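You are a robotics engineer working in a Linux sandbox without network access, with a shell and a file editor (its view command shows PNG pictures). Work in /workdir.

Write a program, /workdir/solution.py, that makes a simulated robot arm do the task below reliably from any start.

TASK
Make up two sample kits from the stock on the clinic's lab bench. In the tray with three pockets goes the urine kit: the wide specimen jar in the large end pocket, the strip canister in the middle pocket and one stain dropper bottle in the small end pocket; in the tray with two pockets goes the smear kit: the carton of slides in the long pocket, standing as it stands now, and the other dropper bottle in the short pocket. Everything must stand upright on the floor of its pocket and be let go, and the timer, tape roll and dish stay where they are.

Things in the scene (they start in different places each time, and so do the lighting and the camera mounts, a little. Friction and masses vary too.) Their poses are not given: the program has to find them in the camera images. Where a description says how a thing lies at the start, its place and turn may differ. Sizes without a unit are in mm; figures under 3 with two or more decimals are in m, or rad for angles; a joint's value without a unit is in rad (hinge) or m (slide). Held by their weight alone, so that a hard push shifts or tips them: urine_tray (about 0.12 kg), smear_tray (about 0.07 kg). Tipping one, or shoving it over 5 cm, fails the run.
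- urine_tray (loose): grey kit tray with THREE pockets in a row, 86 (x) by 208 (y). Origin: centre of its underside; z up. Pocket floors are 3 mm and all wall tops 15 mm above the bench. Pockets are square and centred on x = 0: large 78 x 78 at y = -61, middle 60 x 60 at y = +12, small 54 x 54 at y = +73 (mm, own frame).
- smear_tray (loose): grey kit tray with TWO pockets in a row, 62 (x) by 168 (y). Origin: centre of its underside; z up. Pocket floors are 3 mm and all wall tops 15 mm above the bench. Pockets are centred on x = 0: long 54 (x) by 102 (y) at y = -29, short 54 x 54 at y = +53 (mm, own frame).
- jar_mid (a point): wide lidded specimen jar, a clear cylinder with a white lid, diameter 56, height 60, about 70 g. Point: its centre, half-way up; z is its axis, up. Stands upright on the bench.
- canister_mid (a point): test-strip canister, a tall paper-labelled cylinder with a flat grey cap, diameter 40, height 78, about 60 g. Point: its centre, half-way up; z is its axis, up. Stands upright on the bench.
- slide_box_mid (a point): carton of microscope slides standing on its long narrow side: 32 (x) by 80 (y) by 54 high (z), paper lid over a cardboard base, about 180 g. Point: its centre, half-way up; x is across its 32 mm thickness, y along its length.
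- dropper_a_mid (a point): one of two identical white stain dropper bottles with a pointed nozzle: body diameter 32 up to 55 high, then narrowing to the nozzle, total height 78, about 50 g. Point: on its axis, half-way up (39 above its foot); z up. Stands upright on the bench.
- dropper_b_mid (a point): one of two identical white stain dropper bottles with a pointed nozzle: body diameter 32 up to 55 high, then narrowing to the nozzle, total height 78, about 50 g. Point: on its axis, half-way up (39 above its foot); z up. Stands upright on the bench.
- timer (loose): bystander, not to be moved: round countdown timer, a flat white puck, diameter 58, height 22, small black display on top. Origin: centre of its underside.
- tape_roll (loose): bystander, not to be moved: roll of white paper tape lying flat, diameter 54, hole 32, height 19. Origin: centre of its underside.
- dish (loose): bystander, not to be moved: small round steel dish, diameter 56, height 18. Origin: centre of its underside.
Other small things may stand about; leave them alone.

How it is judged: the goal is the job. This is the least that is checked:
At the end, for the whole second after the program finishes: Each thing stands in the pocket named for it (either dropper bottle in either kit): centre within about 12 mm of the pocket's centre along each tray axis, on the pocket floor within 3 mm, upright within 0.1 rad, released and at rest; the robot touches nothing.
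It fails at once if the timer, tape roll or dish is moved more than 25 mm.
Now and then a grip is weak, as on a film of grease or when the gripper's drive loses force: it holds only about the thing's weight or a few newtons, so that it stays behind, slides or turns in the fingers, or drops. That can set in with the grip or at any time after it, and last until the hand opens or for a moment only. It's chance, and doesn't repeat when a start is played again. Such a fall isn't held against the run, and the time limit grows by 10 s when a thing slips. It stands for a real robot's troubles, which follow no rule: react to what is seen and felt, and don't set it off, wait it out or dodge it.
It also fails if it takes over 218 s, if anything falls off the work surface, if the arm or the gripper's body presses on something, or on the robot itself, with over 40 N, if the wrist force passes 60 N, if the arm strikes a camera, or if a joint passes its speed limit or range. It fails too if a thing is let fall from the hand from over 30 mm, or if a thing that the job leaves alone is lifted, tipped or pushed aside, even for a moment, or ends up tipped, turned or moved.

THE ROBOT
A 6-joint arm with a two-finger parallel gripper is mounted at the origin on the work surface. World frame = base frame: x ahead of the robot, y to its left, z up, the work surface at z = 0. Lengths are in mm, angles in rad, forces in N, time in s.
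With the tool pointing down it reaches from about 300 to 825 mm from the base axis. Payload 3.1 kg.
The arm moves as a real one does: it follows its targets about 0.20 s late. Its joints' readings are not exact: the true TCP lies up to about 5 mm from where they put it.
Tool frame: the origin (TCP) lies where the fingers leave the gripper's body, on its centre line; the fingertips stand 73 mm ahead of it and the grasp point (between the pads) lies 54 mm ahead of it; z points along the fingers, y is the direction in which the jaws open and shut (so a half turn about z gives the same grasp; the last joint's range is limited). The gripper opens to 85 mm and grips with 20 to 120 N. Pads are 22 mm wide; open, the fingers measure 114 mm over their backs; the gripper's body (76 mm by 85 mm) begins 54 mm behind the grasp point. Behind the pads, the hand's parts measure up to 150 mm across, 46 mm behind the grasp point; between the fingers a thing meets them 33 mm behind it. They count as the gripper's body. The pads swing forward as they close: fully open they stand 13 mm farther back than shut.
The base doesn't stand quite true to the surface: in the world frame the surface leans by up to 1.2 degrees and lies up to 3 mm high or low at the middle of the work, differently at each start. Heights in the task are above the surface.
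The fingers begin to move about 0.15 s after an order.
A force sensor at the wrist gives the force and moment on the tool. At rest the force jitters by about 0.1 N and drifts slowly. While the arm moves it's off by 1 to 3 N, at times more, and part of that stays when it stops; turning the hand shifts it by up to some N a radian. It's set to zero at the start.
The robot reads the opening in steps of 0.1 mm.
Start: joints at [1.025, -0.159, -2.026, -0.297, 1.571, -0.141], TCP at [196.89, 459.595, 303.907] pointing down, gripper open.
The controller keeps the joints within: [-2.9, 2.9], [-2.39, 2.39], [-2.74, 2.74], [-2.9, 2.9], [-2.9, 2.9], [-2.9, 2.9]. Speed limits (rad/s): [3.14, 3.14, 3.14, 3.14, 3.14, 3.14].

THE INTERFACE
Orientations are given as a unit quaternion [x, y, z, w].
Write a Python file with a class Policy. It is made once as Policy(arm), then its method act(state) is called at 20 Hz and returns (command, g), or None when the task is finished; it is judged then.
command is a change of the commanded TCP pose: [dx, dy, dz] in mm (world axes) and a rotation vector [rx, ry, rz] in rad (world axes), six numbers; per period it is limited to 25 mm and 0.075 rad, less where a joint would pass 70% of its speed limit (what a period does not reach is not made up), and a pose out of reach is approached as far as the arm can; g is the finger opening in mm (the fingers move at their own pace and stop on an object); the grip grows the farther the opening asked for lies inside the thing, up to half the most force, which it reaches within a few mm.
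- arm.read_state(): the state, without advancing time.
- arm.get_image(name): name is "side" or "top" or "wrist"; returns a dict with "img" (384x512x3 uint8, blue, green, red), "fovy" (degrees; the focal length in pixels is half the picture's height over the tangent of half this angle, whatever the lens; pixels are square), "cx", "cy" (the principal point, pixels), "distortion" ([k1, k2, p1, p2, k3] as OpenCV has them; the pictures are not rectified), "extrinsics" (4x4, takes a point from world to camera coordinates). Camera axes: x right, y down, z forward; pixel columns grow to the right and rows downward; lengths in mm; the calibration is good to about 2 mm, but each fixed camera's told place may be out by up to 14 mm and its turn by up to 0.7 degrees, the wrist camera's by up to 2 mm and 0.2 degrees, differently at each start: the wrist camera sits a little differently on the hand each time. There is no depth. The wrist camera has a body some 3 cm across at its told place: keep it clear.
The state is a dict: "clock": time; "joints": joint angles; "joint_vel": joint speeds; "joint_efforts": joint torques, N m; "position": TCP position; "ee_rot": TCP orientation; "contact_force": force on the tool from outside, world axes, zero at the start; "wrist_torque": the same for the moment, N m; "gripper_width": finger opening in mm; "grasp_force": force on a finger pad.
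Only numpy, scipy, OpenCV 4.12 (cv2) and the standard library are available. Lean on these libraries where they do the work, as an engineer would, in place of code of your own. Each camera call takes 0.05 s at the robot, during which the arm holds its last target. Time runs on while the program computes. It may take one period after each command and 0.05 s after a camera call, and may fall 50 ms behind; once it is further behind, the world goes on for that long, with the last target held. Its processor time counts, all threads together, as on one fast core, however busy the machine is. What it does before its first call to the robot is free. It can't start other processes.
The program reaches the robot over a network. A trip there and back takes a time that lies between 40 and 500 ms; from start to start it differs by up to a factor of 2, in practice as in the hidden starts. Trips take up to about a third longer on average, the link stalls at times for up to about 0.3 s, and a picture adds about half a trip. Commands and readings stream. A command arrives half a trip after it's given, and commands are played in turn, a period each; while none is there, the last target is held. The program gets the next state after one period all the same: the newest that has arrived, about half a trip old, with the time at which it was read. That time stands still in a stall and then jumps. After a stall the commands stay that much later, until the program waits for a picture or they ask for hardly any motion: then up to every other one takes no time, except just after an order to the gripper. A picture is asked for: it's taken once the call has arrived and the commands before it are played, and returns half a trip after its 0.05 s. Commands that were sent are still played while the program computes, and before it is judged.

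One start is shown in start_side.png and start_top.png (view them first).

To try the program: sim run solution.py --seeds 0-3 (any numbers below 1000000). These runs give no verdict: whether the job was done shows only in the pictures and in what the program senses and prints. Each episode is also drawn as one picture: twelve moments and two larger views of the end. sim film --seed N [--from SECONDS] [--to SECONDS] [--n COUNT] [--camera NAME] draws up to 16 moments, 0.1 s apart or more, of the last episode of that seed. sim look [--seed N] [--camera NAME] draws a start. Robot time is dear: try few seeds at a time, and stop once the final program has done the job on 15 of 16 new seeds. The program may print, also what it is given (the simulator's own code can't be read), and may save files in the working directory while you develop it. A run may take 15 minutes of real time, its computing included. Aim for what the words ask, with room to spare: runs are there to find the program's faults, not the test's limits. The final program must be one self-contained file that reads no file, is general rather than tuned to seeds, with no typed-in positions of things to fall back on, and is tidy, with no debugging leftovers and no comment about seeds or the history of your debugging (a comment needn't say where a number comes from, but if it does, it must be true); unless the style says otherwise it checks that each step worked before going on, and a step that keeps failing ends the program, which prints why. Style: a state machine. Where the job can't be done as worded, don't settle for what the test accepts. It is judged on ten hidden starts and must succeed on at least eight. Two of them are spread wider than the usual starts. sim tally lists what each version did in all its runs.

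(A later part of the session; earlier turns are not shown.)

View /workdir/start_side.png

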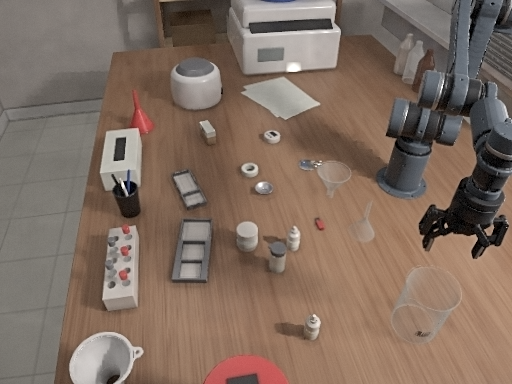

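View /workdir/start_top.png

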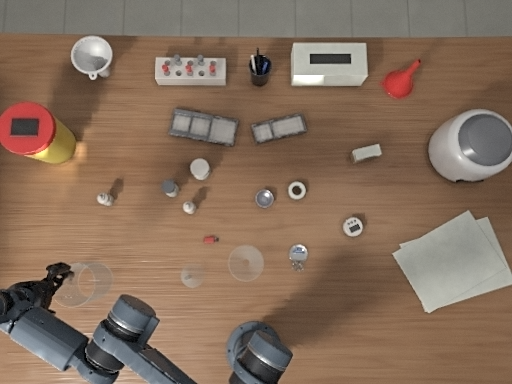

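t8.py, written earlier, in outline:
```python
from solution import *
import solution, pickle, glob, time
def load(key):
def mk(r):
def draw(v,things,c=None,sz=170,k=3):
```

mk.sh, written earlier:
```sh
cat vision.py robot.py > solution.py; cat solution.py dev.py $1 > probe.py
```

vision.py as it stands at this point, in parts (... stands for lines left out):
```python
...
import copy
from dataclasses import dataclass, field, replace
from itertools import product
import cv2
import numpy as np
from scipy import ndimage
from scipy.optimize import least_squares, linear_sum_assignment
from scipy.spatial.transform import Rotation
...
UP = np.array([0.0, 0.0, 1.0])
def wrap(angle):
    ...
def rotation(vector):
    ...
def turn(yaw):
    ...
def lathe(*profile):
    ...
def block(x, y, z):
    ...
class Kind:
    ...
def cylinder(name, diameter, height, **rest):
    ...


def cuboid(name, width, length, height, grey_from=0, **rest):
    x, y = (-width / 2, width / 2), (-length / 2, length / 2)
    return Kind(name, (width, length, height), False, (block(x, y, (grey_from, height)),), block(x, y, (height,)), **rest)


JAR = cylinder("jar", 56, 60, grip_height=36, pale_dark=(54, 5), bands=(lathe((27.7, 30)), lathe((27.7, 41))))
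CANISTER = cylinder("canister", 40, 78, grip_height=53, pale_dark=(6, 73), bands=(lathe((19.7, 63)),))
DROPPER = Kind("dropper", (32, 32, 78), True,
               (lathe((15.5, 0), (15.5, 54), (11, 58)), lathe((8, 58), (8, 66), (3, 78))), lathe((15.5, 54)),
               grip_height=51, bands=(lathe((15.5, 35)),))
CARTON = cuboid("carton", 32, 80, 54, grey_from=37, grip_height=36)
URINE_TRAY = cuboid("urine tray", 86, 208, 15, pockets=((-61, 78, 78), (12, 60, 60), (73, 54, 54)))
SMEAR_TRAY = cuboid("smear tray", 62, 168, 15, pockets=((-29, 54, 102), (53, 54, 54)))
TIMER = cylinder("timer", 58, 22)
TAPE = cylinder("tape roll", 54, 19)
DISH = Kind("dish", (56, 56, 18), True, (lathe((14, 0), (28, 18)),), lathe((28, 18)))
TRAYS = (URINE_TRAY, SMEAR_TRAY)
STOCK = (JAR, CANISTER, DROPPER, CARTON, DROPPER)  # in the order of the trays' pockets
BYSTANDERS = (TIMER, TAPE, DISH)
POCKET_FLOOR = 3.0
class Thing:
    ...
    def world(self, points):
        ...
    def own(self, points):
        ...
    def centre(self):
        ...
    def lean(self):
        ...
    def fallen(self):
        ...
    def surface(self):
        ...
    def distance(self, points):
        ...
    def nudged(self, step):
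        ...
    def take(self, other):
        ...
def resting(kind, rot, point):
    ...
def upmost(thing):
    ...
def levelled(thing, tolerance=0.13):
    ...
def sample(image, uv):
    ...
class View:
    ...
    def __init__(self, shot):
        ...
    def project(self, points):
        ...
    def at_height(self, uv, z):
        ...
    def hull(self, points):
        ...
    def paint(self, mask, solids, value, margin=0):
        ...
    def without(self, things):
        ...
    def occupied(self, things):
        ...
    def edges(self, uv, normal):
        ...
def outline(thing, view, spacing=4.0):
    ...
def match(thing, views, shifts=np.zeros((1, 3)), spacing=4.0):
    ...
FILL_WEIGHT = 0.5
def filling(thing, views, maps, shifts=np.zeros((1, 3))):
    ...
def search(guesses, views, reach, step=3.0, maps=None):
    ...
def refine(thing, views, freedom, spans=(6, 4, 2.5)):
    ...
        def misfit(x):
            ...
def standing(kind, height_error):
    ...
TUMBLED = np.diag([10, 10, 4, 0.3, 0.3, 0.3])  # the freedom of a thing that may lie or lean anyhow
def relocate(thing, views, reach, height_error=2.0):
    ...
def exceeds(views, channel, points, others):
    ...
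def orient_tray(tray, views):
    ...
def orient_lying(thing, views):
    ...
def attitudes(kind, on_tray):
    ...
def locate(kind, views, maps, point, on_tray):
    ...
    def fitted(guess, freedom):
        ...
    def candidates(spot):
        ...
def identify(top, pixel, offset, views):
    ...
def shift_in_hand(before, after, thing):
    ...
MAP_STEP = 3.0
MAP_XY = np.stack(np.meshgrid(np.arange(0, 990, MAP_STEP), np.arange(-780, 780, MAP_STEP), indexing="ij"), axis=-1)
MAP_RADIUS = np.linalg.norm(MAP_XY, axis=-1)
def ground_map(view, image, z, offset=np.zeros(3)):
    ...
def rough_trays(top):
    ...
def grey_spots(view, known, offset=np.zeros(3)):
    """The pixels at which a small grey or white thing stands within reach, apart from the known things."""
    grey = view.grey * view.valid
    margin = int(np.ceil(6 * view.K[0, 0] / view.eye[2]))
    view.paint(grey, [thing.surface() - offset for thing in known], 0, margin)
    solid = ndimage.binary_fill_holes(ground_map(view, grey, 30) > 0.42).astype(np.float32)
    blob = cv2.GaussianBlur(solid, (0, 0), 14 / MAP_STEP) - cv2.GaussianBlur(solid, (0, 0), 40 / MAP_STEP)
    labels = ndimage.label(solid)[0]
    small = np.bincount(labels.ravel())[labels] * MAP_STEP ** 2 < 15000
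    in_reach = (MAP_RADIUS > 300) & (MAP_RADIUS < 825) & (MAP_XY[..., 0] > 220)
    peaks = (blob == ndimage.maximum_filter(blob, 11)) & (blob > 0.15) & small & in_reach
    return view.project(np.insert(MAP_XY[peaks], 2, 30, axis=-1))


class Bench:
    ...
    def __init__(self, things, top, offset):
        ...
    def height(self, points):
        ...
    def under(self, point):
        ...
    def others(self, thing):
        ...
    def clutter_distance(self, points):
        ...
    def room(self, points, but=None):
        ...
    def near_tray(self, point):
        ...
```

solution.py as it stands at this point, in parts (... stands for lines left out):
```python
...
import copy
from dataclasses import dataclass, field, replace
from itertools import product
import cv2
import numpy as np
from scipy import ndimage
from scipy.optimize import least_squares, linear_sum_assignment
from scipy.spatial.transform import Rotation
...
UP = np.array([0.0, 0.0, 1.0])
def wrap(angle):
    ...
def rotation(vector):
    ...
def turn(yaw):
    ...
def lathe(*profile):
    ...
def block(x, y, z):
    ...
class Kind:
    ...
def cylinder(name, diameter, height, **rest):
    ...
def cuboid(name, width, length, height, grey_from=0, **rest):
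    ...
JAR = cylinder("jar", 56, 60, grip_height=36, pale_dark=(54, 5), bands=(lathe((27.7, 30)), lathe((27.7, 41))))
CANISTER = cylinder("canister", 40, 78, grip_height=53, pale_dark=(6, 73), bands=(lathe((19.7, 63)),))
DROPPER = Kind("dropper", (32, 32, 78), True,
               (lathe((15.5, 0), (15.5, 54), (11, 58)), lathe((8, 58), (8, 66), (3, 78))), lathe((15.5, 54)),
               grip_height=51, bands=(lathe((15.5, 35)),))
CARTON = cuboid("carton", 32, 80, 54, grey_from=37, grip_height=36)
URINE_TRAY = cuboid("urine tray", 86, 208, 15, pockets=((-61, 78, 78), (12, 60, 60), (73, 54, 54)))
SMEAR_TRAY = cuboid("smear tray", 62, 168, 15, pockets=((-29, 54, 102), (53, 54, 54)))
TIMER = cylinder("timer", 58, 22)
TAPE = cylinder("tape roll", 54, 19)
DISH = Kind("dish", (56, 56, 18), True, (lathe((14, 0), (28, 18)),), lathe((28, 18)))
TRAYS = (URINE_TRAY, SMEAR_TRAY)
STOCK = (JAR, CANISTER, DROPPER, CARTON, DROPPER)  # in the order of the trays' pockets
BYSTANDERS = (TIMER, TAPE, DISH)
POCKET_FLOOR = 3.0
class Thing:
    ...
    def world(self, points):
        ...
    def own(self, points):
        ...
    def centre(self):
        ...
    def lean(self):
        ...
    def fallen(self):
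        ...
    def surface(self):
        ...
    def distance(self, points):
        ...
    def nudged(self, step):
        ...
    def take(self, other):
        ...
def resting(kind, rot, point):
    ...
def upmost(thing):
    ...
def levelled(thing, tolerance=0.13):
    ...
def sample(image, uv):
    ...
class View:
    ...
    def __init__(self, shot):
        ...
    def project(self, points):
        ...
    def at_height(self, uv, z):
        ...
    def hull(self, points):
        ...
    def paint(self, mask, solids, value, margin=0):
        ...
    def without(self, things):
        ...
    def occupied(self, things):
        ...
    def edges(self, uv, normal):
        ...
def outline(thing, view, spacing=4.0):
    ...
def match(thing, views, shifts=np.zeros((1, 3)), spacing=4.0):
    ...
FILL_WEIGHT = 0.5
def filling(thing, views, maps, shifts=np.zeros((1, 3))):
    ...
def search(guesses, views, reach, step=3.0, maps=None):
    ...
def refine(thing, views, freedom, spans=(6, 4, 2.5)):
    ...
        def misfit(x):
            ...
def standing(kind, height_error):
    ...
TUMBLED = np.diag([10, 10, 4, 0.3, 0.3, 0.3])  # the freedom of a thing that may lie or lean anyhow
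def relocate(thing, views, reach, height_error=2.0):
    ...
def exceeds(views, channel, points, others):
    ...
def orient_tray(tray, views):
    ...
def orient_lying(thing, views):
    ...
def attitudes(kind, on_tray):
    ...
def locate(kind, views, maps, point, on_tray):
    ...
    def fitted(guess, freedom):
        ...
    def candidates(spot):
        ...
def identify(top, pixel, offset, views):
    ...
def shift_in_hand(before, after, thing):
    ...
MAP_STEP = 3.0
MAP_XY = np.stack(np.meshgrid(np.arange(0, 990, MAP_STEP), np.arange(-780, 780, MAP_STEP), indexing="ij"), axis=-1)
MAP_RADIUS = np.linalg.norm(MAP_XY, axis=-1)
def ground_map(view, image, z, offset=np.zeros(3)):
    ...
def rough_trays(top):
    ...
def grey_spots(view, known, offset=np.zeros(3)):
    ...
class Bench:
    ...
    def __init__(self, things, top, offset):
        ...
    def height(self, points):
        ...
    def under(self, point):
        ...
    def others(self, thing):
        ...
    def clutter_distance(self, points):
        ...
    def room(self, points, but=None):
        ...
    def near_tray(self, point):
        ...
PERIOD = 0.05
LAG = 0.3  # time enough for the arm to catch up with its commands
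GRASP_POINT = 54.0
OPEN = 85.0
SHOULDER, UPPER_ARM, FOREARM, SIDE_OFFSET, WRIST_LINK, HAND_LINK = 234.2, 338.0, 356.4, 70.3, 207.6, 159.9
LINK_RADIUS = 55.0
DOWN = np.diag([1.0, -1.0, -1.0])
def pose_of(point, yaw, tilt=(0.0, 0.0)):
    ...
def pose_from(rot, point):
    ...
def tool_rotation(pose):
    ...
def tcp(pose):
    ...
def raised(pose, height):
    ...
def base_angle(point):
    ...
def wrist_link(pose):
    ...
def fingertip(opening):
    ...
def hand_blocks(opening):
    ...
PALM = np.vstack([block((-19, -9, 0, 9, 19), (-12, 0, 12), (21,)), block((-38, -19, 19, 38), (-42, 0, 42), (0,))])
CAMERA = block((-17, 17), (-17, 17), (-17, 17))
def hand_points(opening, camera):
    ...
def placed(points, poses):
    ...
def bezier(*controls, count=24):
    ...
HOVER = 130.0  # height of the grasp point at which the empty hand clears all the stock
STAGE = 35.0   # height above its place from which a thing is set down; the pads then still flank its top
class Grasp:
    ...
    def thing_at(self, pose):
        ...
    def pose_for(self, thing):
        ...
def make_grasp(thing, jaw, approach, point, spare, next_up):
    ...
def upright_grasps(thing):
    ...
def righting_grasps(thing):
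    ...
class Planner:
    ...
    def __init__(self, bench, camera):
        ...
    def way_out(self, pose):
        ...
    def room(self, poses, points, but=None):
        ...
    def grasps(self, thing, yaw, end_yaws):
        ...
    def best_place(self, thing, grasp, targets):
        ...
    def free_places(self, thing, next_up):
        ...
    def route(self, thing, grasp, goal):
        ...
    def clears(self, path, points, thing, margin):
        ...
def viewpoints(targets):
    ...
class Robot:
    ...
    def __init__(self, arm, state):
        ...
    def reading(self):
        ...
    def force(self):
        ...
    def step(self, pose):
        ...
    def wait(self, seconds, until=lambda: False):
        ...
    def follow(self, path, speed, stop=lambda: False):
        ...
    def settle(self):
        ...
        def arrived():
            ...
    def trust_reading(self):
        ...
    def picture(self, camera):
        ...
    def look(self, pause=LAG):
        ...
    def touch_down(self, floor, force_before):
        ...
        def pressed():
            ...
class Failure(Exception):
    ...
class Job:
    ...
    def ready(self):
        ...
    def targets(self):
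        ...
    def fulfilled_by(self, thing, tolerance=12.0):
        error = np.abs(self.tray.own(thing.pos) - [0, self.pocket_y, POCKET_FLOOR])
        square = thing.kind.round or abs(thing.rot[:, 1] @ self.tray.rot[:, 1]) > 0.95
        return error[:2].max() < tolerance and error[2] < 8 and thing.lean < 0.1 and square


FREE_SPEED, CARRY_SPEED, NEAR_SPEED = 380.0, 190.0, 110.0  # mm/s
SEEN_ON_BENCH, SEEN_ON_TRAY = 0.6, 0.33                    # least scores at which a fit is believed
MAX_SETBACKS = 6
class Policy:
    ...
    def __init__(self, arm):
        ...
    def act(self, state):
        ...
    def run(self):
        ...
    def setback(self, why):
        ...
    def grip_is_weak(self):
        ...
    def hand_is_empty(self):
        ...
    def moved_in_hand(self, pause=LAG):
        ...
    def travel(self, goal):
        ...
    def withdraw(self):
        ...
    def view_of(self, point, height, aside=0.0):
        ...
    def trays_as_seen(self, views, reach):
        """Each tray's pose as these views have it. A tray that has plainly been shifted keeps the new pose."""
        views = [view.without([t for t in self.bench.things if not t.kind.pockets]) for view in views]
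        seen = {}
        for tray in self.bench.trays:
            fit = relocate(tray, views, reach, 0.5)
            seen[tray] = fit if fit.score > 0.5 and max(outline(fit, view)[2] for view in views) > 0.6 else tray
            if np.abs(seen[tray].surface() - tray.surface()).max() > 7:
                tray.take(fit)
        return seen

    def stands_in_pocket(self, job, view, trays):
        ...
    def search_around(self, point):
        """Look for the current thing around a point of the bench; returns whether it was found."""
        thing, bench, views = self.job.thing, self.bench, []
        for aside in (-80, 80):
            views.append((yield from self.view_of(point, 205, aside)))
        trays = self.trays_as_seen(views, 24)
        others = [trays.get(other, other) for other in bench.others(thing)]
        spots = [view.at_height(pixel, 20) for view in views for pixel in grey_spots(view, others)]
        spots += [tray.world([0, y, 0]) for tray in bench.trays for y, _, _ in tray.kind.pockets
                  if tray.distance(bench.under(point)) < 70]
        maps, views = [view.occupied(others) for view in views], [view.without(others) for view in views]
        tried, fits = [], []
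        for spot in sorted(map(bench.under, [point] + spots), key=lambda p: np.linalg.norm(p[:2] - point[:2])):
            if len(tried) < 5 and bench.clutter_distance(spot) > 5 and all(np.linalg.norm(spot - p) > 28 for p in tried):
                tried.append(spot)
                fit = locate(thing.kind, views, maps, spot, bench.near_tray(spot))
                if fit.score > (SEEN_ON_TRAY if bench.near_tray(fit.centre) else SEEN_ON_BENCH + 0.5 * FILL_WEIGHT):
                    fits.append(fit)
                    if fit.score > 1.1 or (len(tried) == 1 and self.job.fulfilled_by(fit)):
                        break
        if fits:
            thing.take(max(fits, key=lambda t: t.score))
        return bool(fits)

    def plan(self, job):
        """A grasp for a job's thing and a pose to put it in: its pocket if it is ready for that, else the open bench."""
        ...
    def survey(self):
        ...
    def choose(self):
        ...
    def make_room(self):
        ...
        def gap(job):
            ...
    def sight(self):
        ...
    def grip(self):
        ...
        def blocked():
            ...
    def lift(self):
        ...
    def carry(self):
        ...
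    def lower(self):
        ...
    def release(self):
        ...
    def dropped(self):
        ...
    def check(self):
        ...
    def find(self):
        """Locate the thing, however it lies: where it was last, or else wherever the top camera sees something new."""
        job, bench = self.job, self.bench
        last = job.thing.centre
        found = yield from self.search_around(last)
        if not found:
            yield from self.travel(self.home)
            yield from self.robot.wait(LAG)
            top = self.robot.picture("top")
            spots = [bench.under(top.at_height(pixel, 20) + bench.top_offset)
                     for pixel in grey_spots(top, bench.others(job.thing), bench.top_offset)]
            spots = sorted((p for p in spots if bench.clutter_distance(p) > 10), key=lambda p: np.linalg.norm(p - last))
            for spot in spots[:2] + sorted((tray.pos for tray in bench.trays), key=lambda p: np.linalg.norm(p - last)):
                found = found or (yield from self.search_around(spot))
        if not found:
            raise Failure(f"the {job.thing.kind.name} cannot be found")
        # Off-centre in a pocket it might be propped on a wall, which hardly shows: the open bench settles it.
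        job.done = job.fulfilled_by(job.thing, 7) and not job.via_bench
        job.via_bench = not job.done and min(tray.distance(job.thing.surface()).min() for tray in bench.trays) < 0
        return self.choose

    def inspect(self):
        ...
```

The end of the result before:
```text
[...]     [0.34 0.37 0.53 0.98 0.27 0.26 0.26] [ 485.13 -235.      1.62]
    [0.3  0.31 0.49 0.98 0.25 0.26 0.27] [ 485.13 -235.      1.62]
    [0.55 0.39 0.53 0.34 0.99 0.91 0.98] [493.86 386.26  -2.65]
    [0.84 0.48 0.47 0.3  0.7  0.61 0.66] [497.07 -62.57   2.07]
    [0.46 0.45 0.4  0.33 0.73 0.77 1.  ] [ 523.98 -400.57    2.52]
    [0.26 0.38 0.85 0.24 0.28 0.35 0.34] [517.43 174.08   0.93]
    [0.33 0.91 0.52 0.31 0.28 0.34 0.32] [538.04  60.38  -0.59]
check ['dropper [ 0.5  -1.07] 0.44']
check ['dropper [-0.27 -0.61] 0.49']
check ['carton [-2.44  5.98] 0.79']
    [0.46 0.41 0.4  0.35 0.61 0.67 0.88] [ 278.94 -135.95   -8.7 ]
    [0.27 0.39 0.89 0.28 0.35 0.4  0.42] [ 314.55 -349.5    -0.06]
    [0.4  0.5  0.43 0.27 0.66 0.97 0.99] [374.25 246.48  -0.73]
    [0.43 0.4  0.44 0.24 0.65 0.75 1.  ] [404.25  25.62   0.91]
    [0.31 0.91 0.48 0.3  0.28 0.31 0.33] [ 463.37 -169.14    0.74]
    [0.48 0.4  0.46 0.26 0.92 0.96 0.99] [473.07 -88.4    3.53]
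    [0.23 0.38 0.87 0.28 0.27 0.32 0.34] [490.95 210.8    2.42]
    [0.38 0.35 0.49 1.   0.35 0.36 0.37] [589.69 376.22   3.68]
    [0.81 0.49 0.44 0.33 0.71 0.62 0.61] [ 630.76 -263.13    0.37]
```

```bash
cd /workdir; python3 - <<'E'
def sub(s,a,b):
    assert s.count(a)==1,(s.count(a),a); return s.replace(a,b)
s=open('vision.py').read()
s=sub(s,", bands=(lathe((27.7, 30)), lathe((27.7, 41))))",")")
s=sub(s,"lathe((15.5, 54)),\n               grip_height=51, bands=(lathe((15.5, 35)),))","lathe((15.5, 54)), 51)")
s=sub(s,'''    peaks = (blob == ndimage.maximum_filter(blob, 11)) & (blob > 0.15) & small & in_reach
    return view.project(np.insert(MAP_XY[peaks], 2, 30, axis=-1))
''','''    peaks, count = ndimage.label((blob > 0.85 * ndimage.maximum_filter(blob, 15)) & (blob > 0.15) & small & in_reach)
    return [view.project(np.r_[MAP_XY[peaks == k].mean(axis=0), 30]) for k in range(1, count + 1)]
''')
open('vision.py','w').write(s)
E
sh mk.sh; cat > t12.py <<'E'
from t8 import *
out=[]
for key in (1799222574148,1799222935826,1799222860369,1799222572547):
    rec,log,T=load(key); P=policy(rec,T)
    top=View(rec[0]); print(len(grey_spots(top,rough_trays(top))))
    for i,r in enumerate(rec):
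        if r['tag']=='lower' and rec[i+1]['tag']=='check':
            v=mk(r); w=r['st']['gripper_width']; G=v.tcp+54*v.rot[:,2]
            t=min(T[2:7],key=lambda t:np.linalg.norm((t.pos-G)[:2])); tray=min(T[:2],key=lambda x:x.distance(t.pos))
            h=Thing(t.kind,G+v.rot[:,2]*t.kind.grip_height,v.rot@DOWN@turn(np.pi/2))
            vv=v.without([h]); f=relocate(tray,[vv],9,.5)
            g=mk(rec[i-1]); h0=Thing(t.kind,g.tcp+g.rot[:,2]*(54+t.kind.grip_height),g.rot@DOWN@turn(np.pi/2))
            hf=refine(search([h0],[g],5,.7)[0],[g],standing(t.kind,1),(4,3,2))
            d=(hf.pos-h0.pos)@g.rot; pos=h.pos+v.rot@d
            c=mk(rec[i+1]); P.bench.things=[x for x in T if x.kind.pockets or x.pos[2]>-99]; tr=P.trays_as_seen([c],9)[tray]
            cf=relocate(t,[c.without([tr])],9,.5)
            print(t.kind.name,'tray in lower view',tray.own(f.pos),round(f.score,2),round(outline(f,v)[2],2),'inhand',d,round(hf.score,2),'cmd',tray.own(h.pos)[:2],'pred',f.own(pos)[:2],'final',tr.own(cf.pos)[:2],'traycheck',tray.own(tr.pos)[:2])
            if key==1799222574148 and t.kind is CARTON: out=[draw(g,[hf],c=(256,250),sz=260,k=2),draw(v,[f,replace(h,pos=pos)],c=(256,190),sz=260,k=2),draw(c,[tr,cf],c=(256,170),sz=260,k=2)]
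cv2.imwrite('m.png',np.hstack(out))
E
OMP_NUM_THREADS=1 python3 t12.py
```

View /workdir/m.png

```text
10
dropper tray in lower view [ 1.96 -0.54  0.11] 0.53 0.44 inhand [1.28 0.92 0.19] 0.67 cmd [-0.25 73.76] pred [-1.89 75.57] final [ 0.47 71.99] traycheck [ 2.28 -0.24]
dropper tray in lower view [-2.59  4.05 -0.13] 0.52 0.46 inhand [-0.13  0.83  0.24] 0.69 cmd [-5.07 53.  ] pred [-1.75 48.81] final [-0.28 52.53] traycheck [-2.91  4.34]
carton tray in lower view [-2.44  0.67 -0.16] 0.52 0.57 inhand [ 2.7  -0.05 -0.09] 0.37 cmd [ -6.   -23.78] pred [ -3.49 -21.77] final [ -2.55 -23.11] traycheck [0.   0.11]
9
dropper tray in lower view [ 0.28 -3.2   0.1 ] 0.5 0.43 inhand [ 0.92 -1.52 -0.47] 0.61 cmd [-0.05 52.65] pred [-1.78 56.78] final [ 1.08 54.37] traycheck [-0.03 -2.97]
dropper tray in lower view [ 0.35 -2.37  0.06] 0.52 0.43 inhand [-0.16 -1.37  0.29] 0.46 cmd [-0.05 72.88] pred [-1.8  75.08] final [ 0.82 75.88] traycheck [-0.17 -2.35]
carton tray in lower view [0.61 0.63 0.27] 0.53 0.57 inhand [ 2.27 -2.46 -0.07] 0.33 cmd [  0.05 -28.47] pred [ -3.02 -26.83] final [ -1.16 -27.04] traycheck [ 2.88 -2.84]
canister tray in lower view [ 1.05 -0.34  0.26] 0.65 0.52 inhand [-0.46 -1.45 -0.44] 0.49 cmd [-0.53 12.49] pred [-3.01 12.38] final [-0.06 13.46] traycheck [ 1.08 -0.98]
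9
dropper tray in lower view [ 0.32 -0.83  0.03] 0.52 0.47 inhand [ 0.89  1.55 -0.15] 0.66 cmd [-0.14 72.9 ] pred [-2.14 72.84] final [-0.11 72.09] traycheck [0.39 1.09]
carton tray in lower view [-0.16  2.56 -0.03] 0.42 0.42 inhand [ 2.93  0.45 -0.08] 0.35 cmd [  0.74 -31.89] pred [  0.62 -37.38] final [ -1.06 -29.99] traycheck [0.01 2.24]
dropper tray in lower view [-0.36  3.51 -0.27] 0.62 0.57 inhand [0.98 1.79 0.33] 0.67 cmd [-0.31 53.49] pred [-1.81 49.  ] final [ 0.51 54.53] traycheck [-0.34  0.09]
12
carton tray in lower view [-4.26 -0.6   0.04] 0.5 0.5 inhand [ 1.98  2.3  -0.07] 0.34 cmd [ -2.44 -34.3 ] pred [ -0.72 -35.67] final [ -0.85 -29.66] traycheck [-2.06 -0.18]
canister tray in lower view [-0.83  1.03 -0.13] 0.5 0.5 inhand [-0.07  0.78 -0.13] 0.48 cmd [-0.25 11.25] pred [-0.27 10.3 ] final [ 2.   13.92] traycheck [-0.84 -1.56]
jar tray in lower view [-0.36 -0.68  0.02] 0.53 0.47 inhand [-0.72  1.4   0.17] 0.38 cmd [ -0.22 -61.  ] pred [ -0.84 -59.6 ] final [  1.67 -61.61] traycheck [-0.37  0.96]
dropper tray in lower view [-1.26  1.9  -0.33] 0.51 0.46 inhand [0.33 1.16 0.05] 0.64 cmd [-0.24 73.22] pred [-0.65 71.  ] final [ 2.68 75.56] traycheck [-1.23 -1.46]
dropper tray in lower view [-2.45  1.64 -0.01] 0.62 0.57 inhand [ 1.03  0.49 -0.03] 0.64 cmd [-4.74 52.32] pred [-2.24 49.67] final [ 0.01 54.98] traycheck [-2.36 -1.99]
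```

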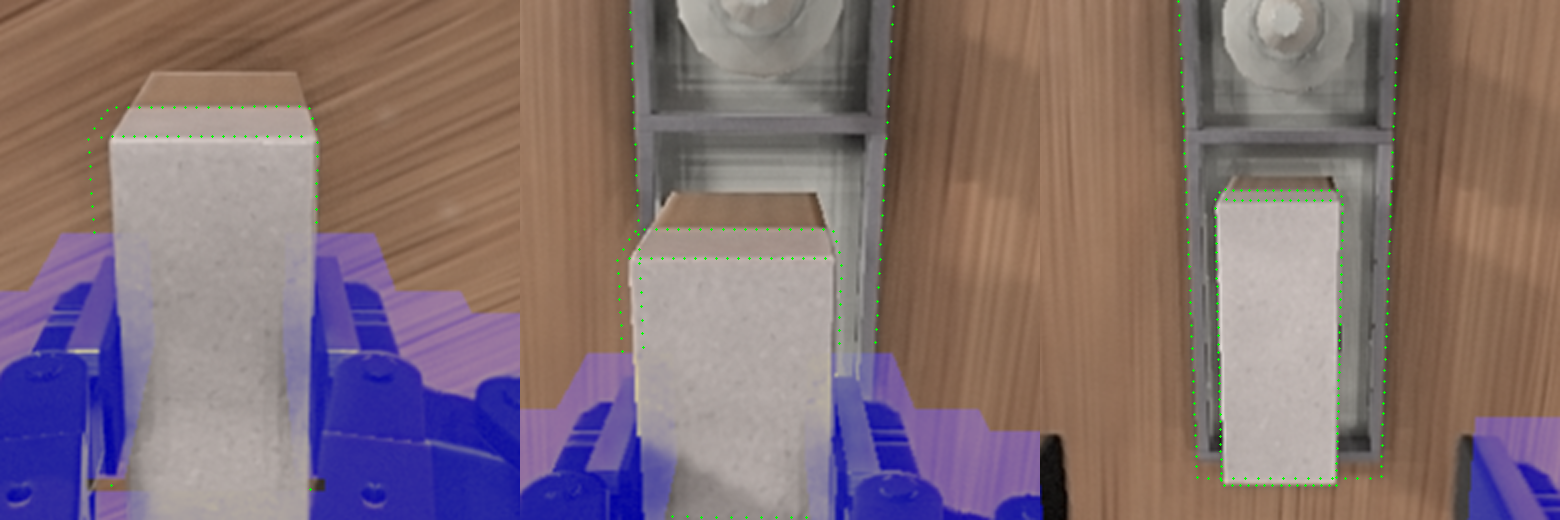

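```bash
cd /workdir; python3 - <<'E'
def sub(s,a,b):
    assert s.count(a)==1,(s.count(a),a); return s.replace(a,b)
s=open('robot.py').read()
s=sub(s,"if np.abs(seen[tray].surface() - tray.surface()).max() > 7:","if np.linalg.norm(seen[tray].surface() - tray.surface(), axis=1).mean() > 7.5:")
s=sub(s,"error[2] < 8 and","error[2] < 0.65 * tolerance and")
s=sub(s,'''        if fits:
            thing.take(max(fits, key=lambda t: t.score))
''','''        if fits:
            thing.take(max(fits, key=lambda t: t.score))
            # Off-centre in its pocket it might be propped on a wall, which hardly shows: then it is seated afresh.
            self.job.done = replace(self.job, tray=trays[self.job.tray]).fulfilled_by(thing, 5) and not self.job.via_bench
''')
s=sub(s,'''        # Off-centre in a pocket it might be propped on a wall, which hardly shows: the open bench settles it.
        job.done = job.fulfilled_by(job.thing, 7) and not job.via_bench
''','')
open('robot.py','w').write(s)
E
sh mk.sh; sim run probe.py --seeds 20-23
```

```text
seed 20: ran (109.54 s, 3.45 s of it while the program computed)
  peaks (forces smoothed over 0.04 s; joint_speed as a share of its limit): {'wrist_N': 19.61, 'joint_speed': 0.4}
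  printed:
    survey 19.2 views 9 plane [ 2.7  -5.88  0.04] uri [ 649. -137.    1.] 0.96; sme [608. 117.  -0.] 0.95; jar [ 352. -329.    2.] 0.99; can [505. -87.   1.] 0.94; dro [518.  84.  -0.] 0.98; car [530. 435.  -2.] 1.00; dro [416.  64.  -1.] 0.98; tim [ 280. -137.    0.] 0.86; tim [395. 284.  -2.] 0.98; tim [ 412. -149.    1.] 0.99; tim [ 515. -320.    2.] 1.00
      35 check: sig jar [ 2.1  0.4 -0.5] 0.98 | room 31 open 78 yaw 1.6 lift 40 len 323 | touch 1.3 | che jar [ 0.4 -0.9  0. ] 0.59
      49 check: sig can [ 1.3 -0.6 -2.3] 0.93 | room 42 open 62 yaw 1.6 lift 43 len 148 | touch -1.2 | che can [ 0.8 -0.3 -0.1] 0.47
    56 s: the dropper was not gripped firmly
      69 check: sig dro [ 0.7 -0.1 -0.5] 0.98 | room 24 open 54 yaw 1.6 lift 42 len 196 | sig dro [ 0.7 -0.1 -0.1] 0.97 | room 25 open 54 yaw 1.6 lift 42 len 196 | touch 0.9 | che dro [ 1.7 -1.4 -0. ] 0.43
    76 s: the dropper was not gripped firmly
      89 check: sig dro [ 0.3  0.3 -0.3] 0.98 | room 41 open 54 yaw 1.8 lift 41 len 207 | sig dro [ 1.   0.2 -0.3] 0.99 | room 41 open 54 yaw 1.8 lift 41 len 206 | touch -0.5 | che dro [ 1.6 -0.3 -0. ] 0.35
      105 check: sig car [ 1.2  0.7 -3.4] 1.00 | room 30 open 54 yaw 2.2 lift 46 len 395 | touch -1.4 | che car [-1.   0.3 -0.1] 0.79
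      108 inspect: ins car [-1.3  0.1 -0. ] 0.71 | ins dro [-4.7  3.4  0. ] 0.39 | ins jar [ 0.6 -1.5 -0. ] 0.66 | ins can [ 0.4  0.4 -0. ] 0.42 | ins dro [ 1.5 -0.5  0. ] 0.69
    Both kits are made up.
    saved 1799223313754
seed 21: ran (90.08 s, 4.03 s of it while the program computed)
  peaks (forces smoothed over 0.04 s; joint_speed as a share of its limit): {'wrist_N': 14.75, 'joint_speed': 0.4}
  printed:
    survey 18.4 views 9 plane [-16.33  -6.82  -0.51] uri [699.  57.  -7.] 1.00; sme [528. -67.   1.] 0.87; jar [514. 196.  -3.] 0.96; can [ 513. -407.    1.] 0.92; dro [423. 272.  -2.] 0.94; car [462. 128.  -2.] 0.97; dro [ 425. -259.    2.] 0.89; tim [ 278. -136.    3.] 0.87; tim [344. 307.  -1.] 0.99; tim [404. -54.   1.] 1.00; tim [ 436. -179.    1.] 0.99
      33 check: sig can [ 2.6  2.1 -2. ] 0.77 | room 42 open 62 yaw 1.3 lift 37 len 508 | touch -1.5 | che can [ 1.7 -1.1 -0.1] 0.54
      46 check: sig jar [ 0.4  1.4 -0.6] 0.91 | room 24 open 78 yaw 1.3 lift 37 len 271 | touch 2.0 | che jar [ 1.4 -1.4 -0.1] 0.63
      59 check: sig car [ 1.2  1.8 -0.8] 0.99 | room 32 open 54 yaw 2.1 lift 43 len 234 | touch -2.1 | che car [ 4.  -1.1 -0.3] 0.87
      73 check: sig dro [0.6 1.1 0.1] 0.94 | room 41 open 54 yaw 1.3 lift 39 len 386 | touch -3.3 | che dro [ 4.4 -0.7 -0. ] 0.41
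      86 check: sig dro [0.2 1.2 0.1] 0.90 | room 24 open 54 yaw 1.3 lift 37 len 325 | touch 0.5 | che dro [ 2.2  0.6 -0. ] 0.49
      89 inspect: ins jar [ 1.4 -1.3 -0. ] 0.63 | ins can [ 0.9 -0.5  0. ] 0.38 | ins dro [ 1.9 -0.6 -0. ] 0.79 | ins car [ 3.9 -0.6 -0. ] 0.80 | ins dro [ 4.6 -0.8  0. ] 0.55
    Both kits are made up.
    saved 1799223292990
seed 22: ran (96.77 s, 3.38 s of it while the program computed)
  peaks (forces smoothed over 0.04 s; joint_speed as a share of its limit): {'wrist_N': 18.33, 'joint_speed': 0.41}
  printed:
    survey 13.8 views 7 plane [-5.43 -4.61 -5.15] uri [601. -27.  -5.] 0.99; sme [675. 191.  -8.] 1.00; jar [ 449. -172.   -4.] 0.98; can [ 437. -254.   -4.] 0.93; dro [446. 207.  -6.] 0.96; car [476. -23.  -5.] 0.98; dro [ 439. -332.   -3.] 0.94; tim [ 279. -137.   -3.] 0.86; tim [407. 277.  -6.] 1.00; tim [412.  28.  -5.] 0.99; tim [565. 336.  -7.] 0.98
          shift 7 lift
    20 s: the canister slipped as it was lifted
          locate canister [ 436.67 -251.46   -3.76] False -> [ 438.02 -254.12   35.15] [0. 0. 1.] 1.37
      28 find: sig can [ 0.1  2.5 -1.2] 0.80 | room 30 open 62 yaw -1.3 lift 40 len 309 | touch 5.6 SLIPPED
      41 check: sig can [ 0.3  0.6 -1.2] 0.82 | room 33 open 62 yaw -1.3 lift 40 len 310 | touch -2.3 | che can [ 1.5 -1.3 -0.1] 0.58
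      54 check: sig car [ 1.8 -0.6  0.2] 0.92 | room 15 open 54 yaw -2.6 lift 37 len 275 | touch -0.1 | che car [ 0.  -2.3 -0.1] 0.74
      66 check: sig dro [-0.9  0.9  0.6] 0.93 | room 41 open 54 yaw -1.3 lift 37 len 225 | touch 0.0 | che dro [-0.7 -0.8  0. ] 0.61
      79 check: sig jar [-1.1  1.7  0. ] 0.93 | room 32 open 78 yaw -1.6 lift 39 len 179 | touch -0.5 | che jar [ 0.6 -6.1  0. ] 0.37
      92 check: sig dro [0.1 2.1 1.1] 0.91 | room 42 open 54 yaw -1.6 lift 37 len 426 | touch -0.3 | che dro [ 1.1 -0.4  0. ] 0.61
      95 inspect: ins jar [ 1.  -2.4 -0.1] 0.76 | ins can [ 1.2 -3.  -0. ] 0.47 | ins dro [ 1.6 -1.8  0. ] 0.60 | ins car [-0.  -1.7 -0. ] 0.97 | ins dro [-0.7 -1.4  0. ] 0.57
    Both kits are made up.
    saved 1799223298863
seed 23: ran (100.12 s, 3.11 s of it while the program computed)
  peaks (forces smoothed over 0.04 s; joint_speed as a share of its limit): {'wrist_N': 19.33, 'joint_speed': 0.4}
  printed:
    survey 17.1 views 8 plane [-0.6  -7.95  2.8 ] uri [688. 105.   1.] 1.00; sme [ 514. -229.    5.] 0.92; jar [508. 296.   0.] 0.97; can [421. 210.   1.] 0.90; dro [ 608. -354.    5.] 0.96; car [449. -49.   3.] 0.95; dro [559. -72.   3.] 0.86; tim [ 280. -137.    4.] 0.89; tim [ 366. -317.    5.] 1.00; tim [362. 321.   0.] 1.00; tim [ 437. -152.    4.] 0.98
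      31 check: sig dro [2.7 0.5 0.1] 0.92 | room 41 open 54 yaw 1.3 lift 40 len 198 | touch -1.1 | che dro [ 1.1 -1.  -0. ] 0.47
      45 check: sig dro [ 1.2 -0.  -0.3] 0.91 | room 30 open 54 yaw 1.3 lift 38 len 287 | touch -0.3 | che dro [ 1.2  0.6 -0. ] 0.34
      59 check: sig jar [ 2.1  1.  -1.9] 0.96 | room 30 open 78 yaw 1.3 lift 43 len 301 | touch 1.0 | che jar [ 0.1 -0.6 -0.1] 0.56
      75 check: sig car [-0.3  1.8 -1.8] 0.99 | room 31 open 54 yaw -0.4 lift 44 len 256 | touch -1.5 | che car [-1.2 -3.8 -0.2] 0.77
    82 s: the canister was not gripped firmly
      95 check: sig can [ 0.7  1.3 -1.4] 0.87 | room 43 open 62 yaw -1.8 lift 42 len 285 | sig can [-0.7  0.9 -1. ] 0.86 | room 42 open 62 yaw -1.8 lift 43 len 286 | touch -0.3 | che can [ 1.1 -1.1  0. ] 0.51
      99 inspect: ins jar [ 0.2 -1.1 -0. ] 0.80 | ins can [ 0.5 -2.8 -0. ] 0.47 | ins dro [ 1.3  1.6 -0. ] 0.60 | ins car [-1.3 -2.9 -0.1] 0.91 | ins dro [ 1.4 -1.1  0. ] 0.54
    Both kits are made up.
    saved 1799223299246
seed 20 drawn, picture: /workdir/pics/film_16_20.png
seed 21 drawn, picture: /workdir/pics/film_16_21.png
seed 22 drawn, picture: /workdir/pics/film_16_22.png
seed 23 drawn, picture: /workdir/pics/film_16_23.png
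4 run
```

```bash
cd /workdir; cat > t13.py <<'E'
from t8 import *
import collections
S=collections.defaultdict(list)
for key in (1799223313754,1799223292990,1799223298863,1799223299246,1799222572547):
    rec,log,T=load(key); P=policy(rec,T)
    seg=[]
    for s in log:
        if s['tag'] in('grip','lift','carry','lower') and s['grasp_force']>0: seg.append(round(s['grasp_force']))
        elif seg and s['tag'] in('release','choose','find'):
            if min(seg[2:])<40: print(key,round(s['clock']),seg[:30])
            seg=[]
    placed_=[]
    for r in rec:
        if r['tag'] in('inspect','check'):
            v=mk(r)
            if r['tag']=='check': placed_.append(min(T[2:7],key=lambda t:np.linalg.norm((t.pos-v.tcp)[:2])))
            P.bench.things=T[:2]+placed_; tr=P.trays_as_seen([v],9)
            for t in T[2:7]:
                k=min(T[:2],key=lambda x:x.distance(t.pos))
                if outline(t,v)[2]>.9 and (r['tag']=='inspect' and k.distance(v.tcp*[1,1,0])<30 or t is placed_[-1] and r['tag']=='check' or t not in placed_):
                    y=min((p[0] for p in k.kind.pockets),key=lambda y:abs(y-k.own(t.pos)[1]))
                    tg=Job(t,tr[k],y).targets()[0]; O=[x for x in placed_ if x is not t]; o=[]
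                    a=v.without(list(tr.values())+O); b=v.without(O); c=copy.copy(a); c.slopes=a.slopes*1.8; d=copy.copy(a); d.slopes=(a.slopes+b.slopes)/2
                    for w in (a,b,c):
                        f=relocate(tg,[w],12,.5); o.append(f.score)
                    S[t.kind.name,t in placed_].append(o)
for k in sorted(S): a=np.array(S[k]); print(k,len(a),'min',a.min(0),'med',np.median(a,0),'max',a.max(0))
E
OMP_NUM_THREADS=1 python3 t13.py
```

View /workdir/pics/film_16_21.png

```text
1799223313754 76 [59, 59, 60, 60, 60, 60, 60, 4, 4, 4, 4, 4, 4, 4, 4, 4]
1799223313754 102 [60, 59, 60, 60, 60, 60, 60, 60, 60, 60, 60, 60, 60, 60, 60, 60, 60, 60, 60, 60, 59, 59, 59, 59, 59, 34, 34, 34, 34, 34]
1799223298863 25 [0, 60, 60, 60, 60, 60, 60, 60, 60, 60, 60, 60, 60, 60, 60, 60, 61, 19, 7, 6, 6, 60, 60, 60, 60, 60, 60, 60, 60, 60]
1799223299246 82 [60, 61, 61, 61, 61, 61, 10, 9, 9, 9, 9, 9, 9, 9, 9, 9]
('canister', False) 2 min [0.24 0.32 0.38] med [0.28 0.35 0.42] max [0.31 0.38 0.45]
('canister', True) 10 min [0.38 0.42 0.52] med [0.47 0.54 0.59] max [0.58 0.62 0.68]
('carton', True) 10 min [0.71 0.81 0.8 ] med [0.79 0.9  0.86] max [0.97 0.97 0.97]
('dropper', False) 5 min [0.13 0.22 0.14] med [0.23 0.27 0.33] max [0.26 0.3  0.37]
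('dropper', True) 20 min [0.34 0.39 0.47] med [0.58 0.7  0.71] max [0.79 0.81 0.91]
('jar', False) 2 min [0.25 0.33 0.36] med [0.25 0.34 0.38] max [0.26 0.35 0.4 ]
('jar', True) 10 min [0.36 0.56 0.46] med [0.64 0.72 0.75] max [0.83 0.83 0.9 ]
```

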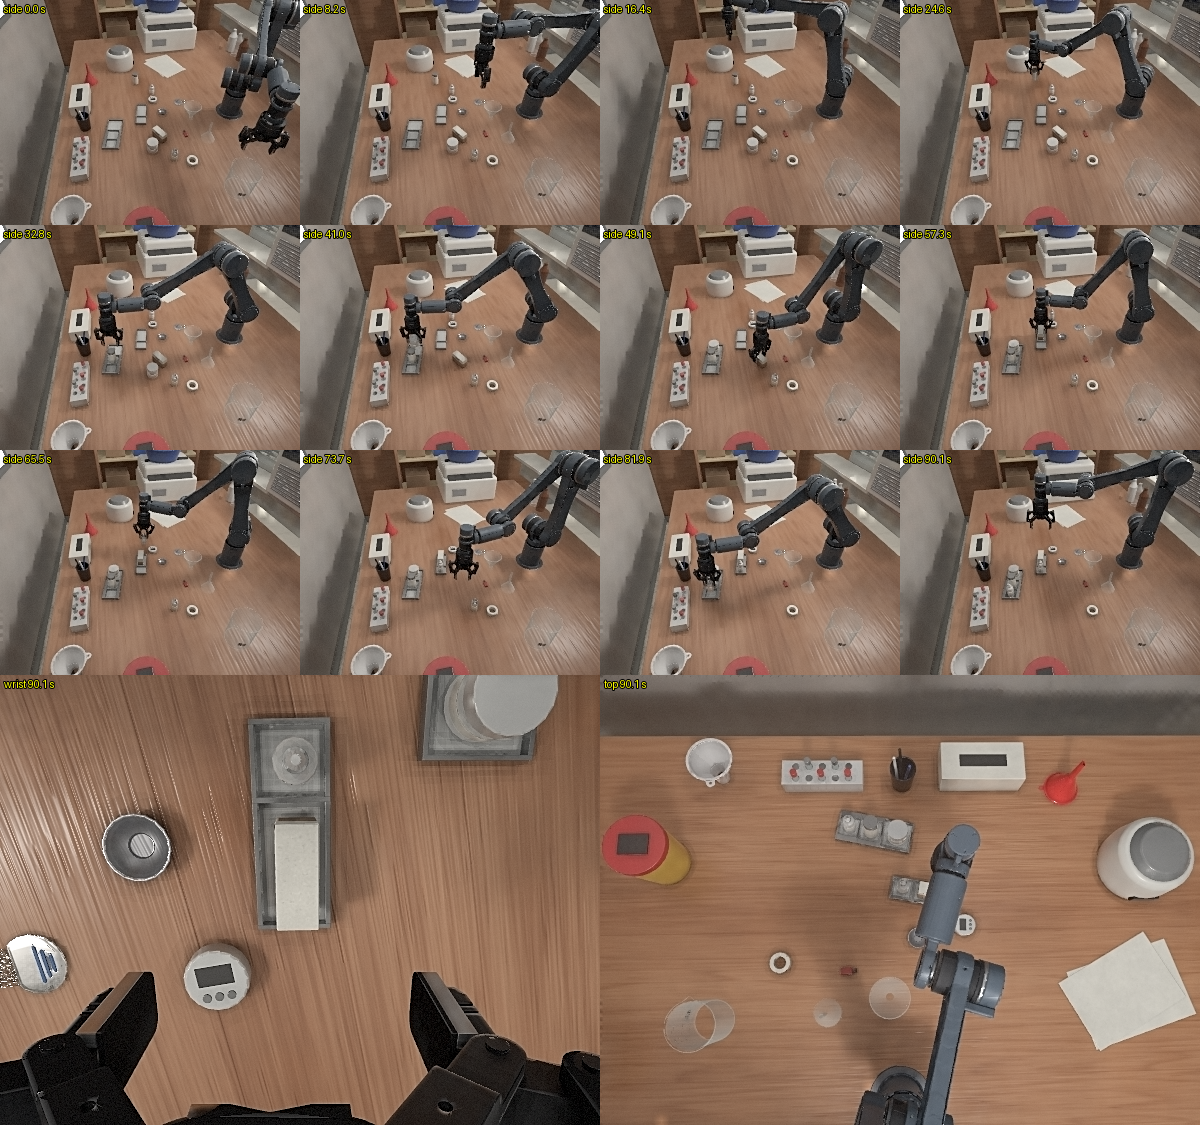

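```bash
cd /workdir; cat > t14.py <<'E'
from t8 import *
for key in (1799223313754,1799223292990,1799223298863,1799223299246,1799222572547):
    rec,log,T=load(key); P=policy(rec,T)
    C=[mk(r) for r in rec if r['tag']=='check']; I=[mk(r) for r in rec if r['tag']=='inspect']
    for c in C:
        t=min(T[2:7],key=lambda t:np.linalg.norm((t.pos-c.tcp)[:2])); V=[c,min(I,key=lambda v:np.linalg.norm(v.tcp-t.pos))]
        tr=P.trays_as_seen(V,9); O=[tr.get(x,x) for x in T if x is not t]
        f=locate(t.kind,[v.without(O) for v in V],[v.occupied(O) for v in V],P.bench.under(t.pos),True)
        print(t.kind.name,f.pos-t.pos,round(f.lean,2),round(f.score,2),round(float(filling(f,V,[v.occupied(O) for v in V])[0]),2))
E
OMP_NUM_THREADS=1 python3 t14.py | sort
```

```text
canister [ 0.15  1.33 -1.18] 0.0 0.5 -0.02
canister [ 0.25 -0.76 -1.75] 0.0 0.42 -0.03
canister [ 0.49 -0.45  0.66] 0.0 0.39 -0.01
canister [ 0.72  0.85 -2.91] 0.0 0.44 -0.02
canister [ 0.97  0.87 -0.28] 0.0 0.49 -0.02
carton [ 0.15  0.53 -0.88] 0.0 0.75 0.0
carton [ 0.16  0.06 -0.69] 0.0 0.86 0.0
carton [ 0.2   0.06 -2.09] 0.0 0.81 0.0
carton [ 0.48  0.33 -2.65] 0.0 0.87 0.0
carton [-0.2  -0.1  -2.01] 0.0 0.85 0.0
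dropper [ 0.08 -0.47  1.37] 0.0 0.62 0.02
dropper [ 0.37  0.62 -1.37] 0.0 0.42 -0.01
dropper [ 1.42 17.64  3.13] 0.34 0.66 0.3
dropper [ 8.19 17.95  6.67] 0.31 0.35 -0.01
dropper [-0.03 -0.58  0.68] 0.0 0.5 -0.01
dropper [-0.11 -0.24  0.35] 0.0 0.54 0.0
dropper [-0.16 -0.31  1.13] 0.0 0.63 0.01
dropper [-0.44 -2.48  8.04] 0.0 0.65 0.04
dropper [-0.46 -0.03 -1.75] 0.0 0.48 0.0
dropper [-0.56 -0.2  -0.52] 0.0 0.61 0.04
jar [ 0.13  0.12 -0.09] 0.0 0.66 0.08
jar [ 0.13 -0.24  1.34] 0.0 0.57 0.03
jar [ 0.16 -0.03 -1.17] 0.0 0.62 0.0
jar [ 0.3   0.21 -1.85] 0.0 0.7 0.01
jar [-0.12 -0.44 -0.61] 0.0 0.67 0.05
```

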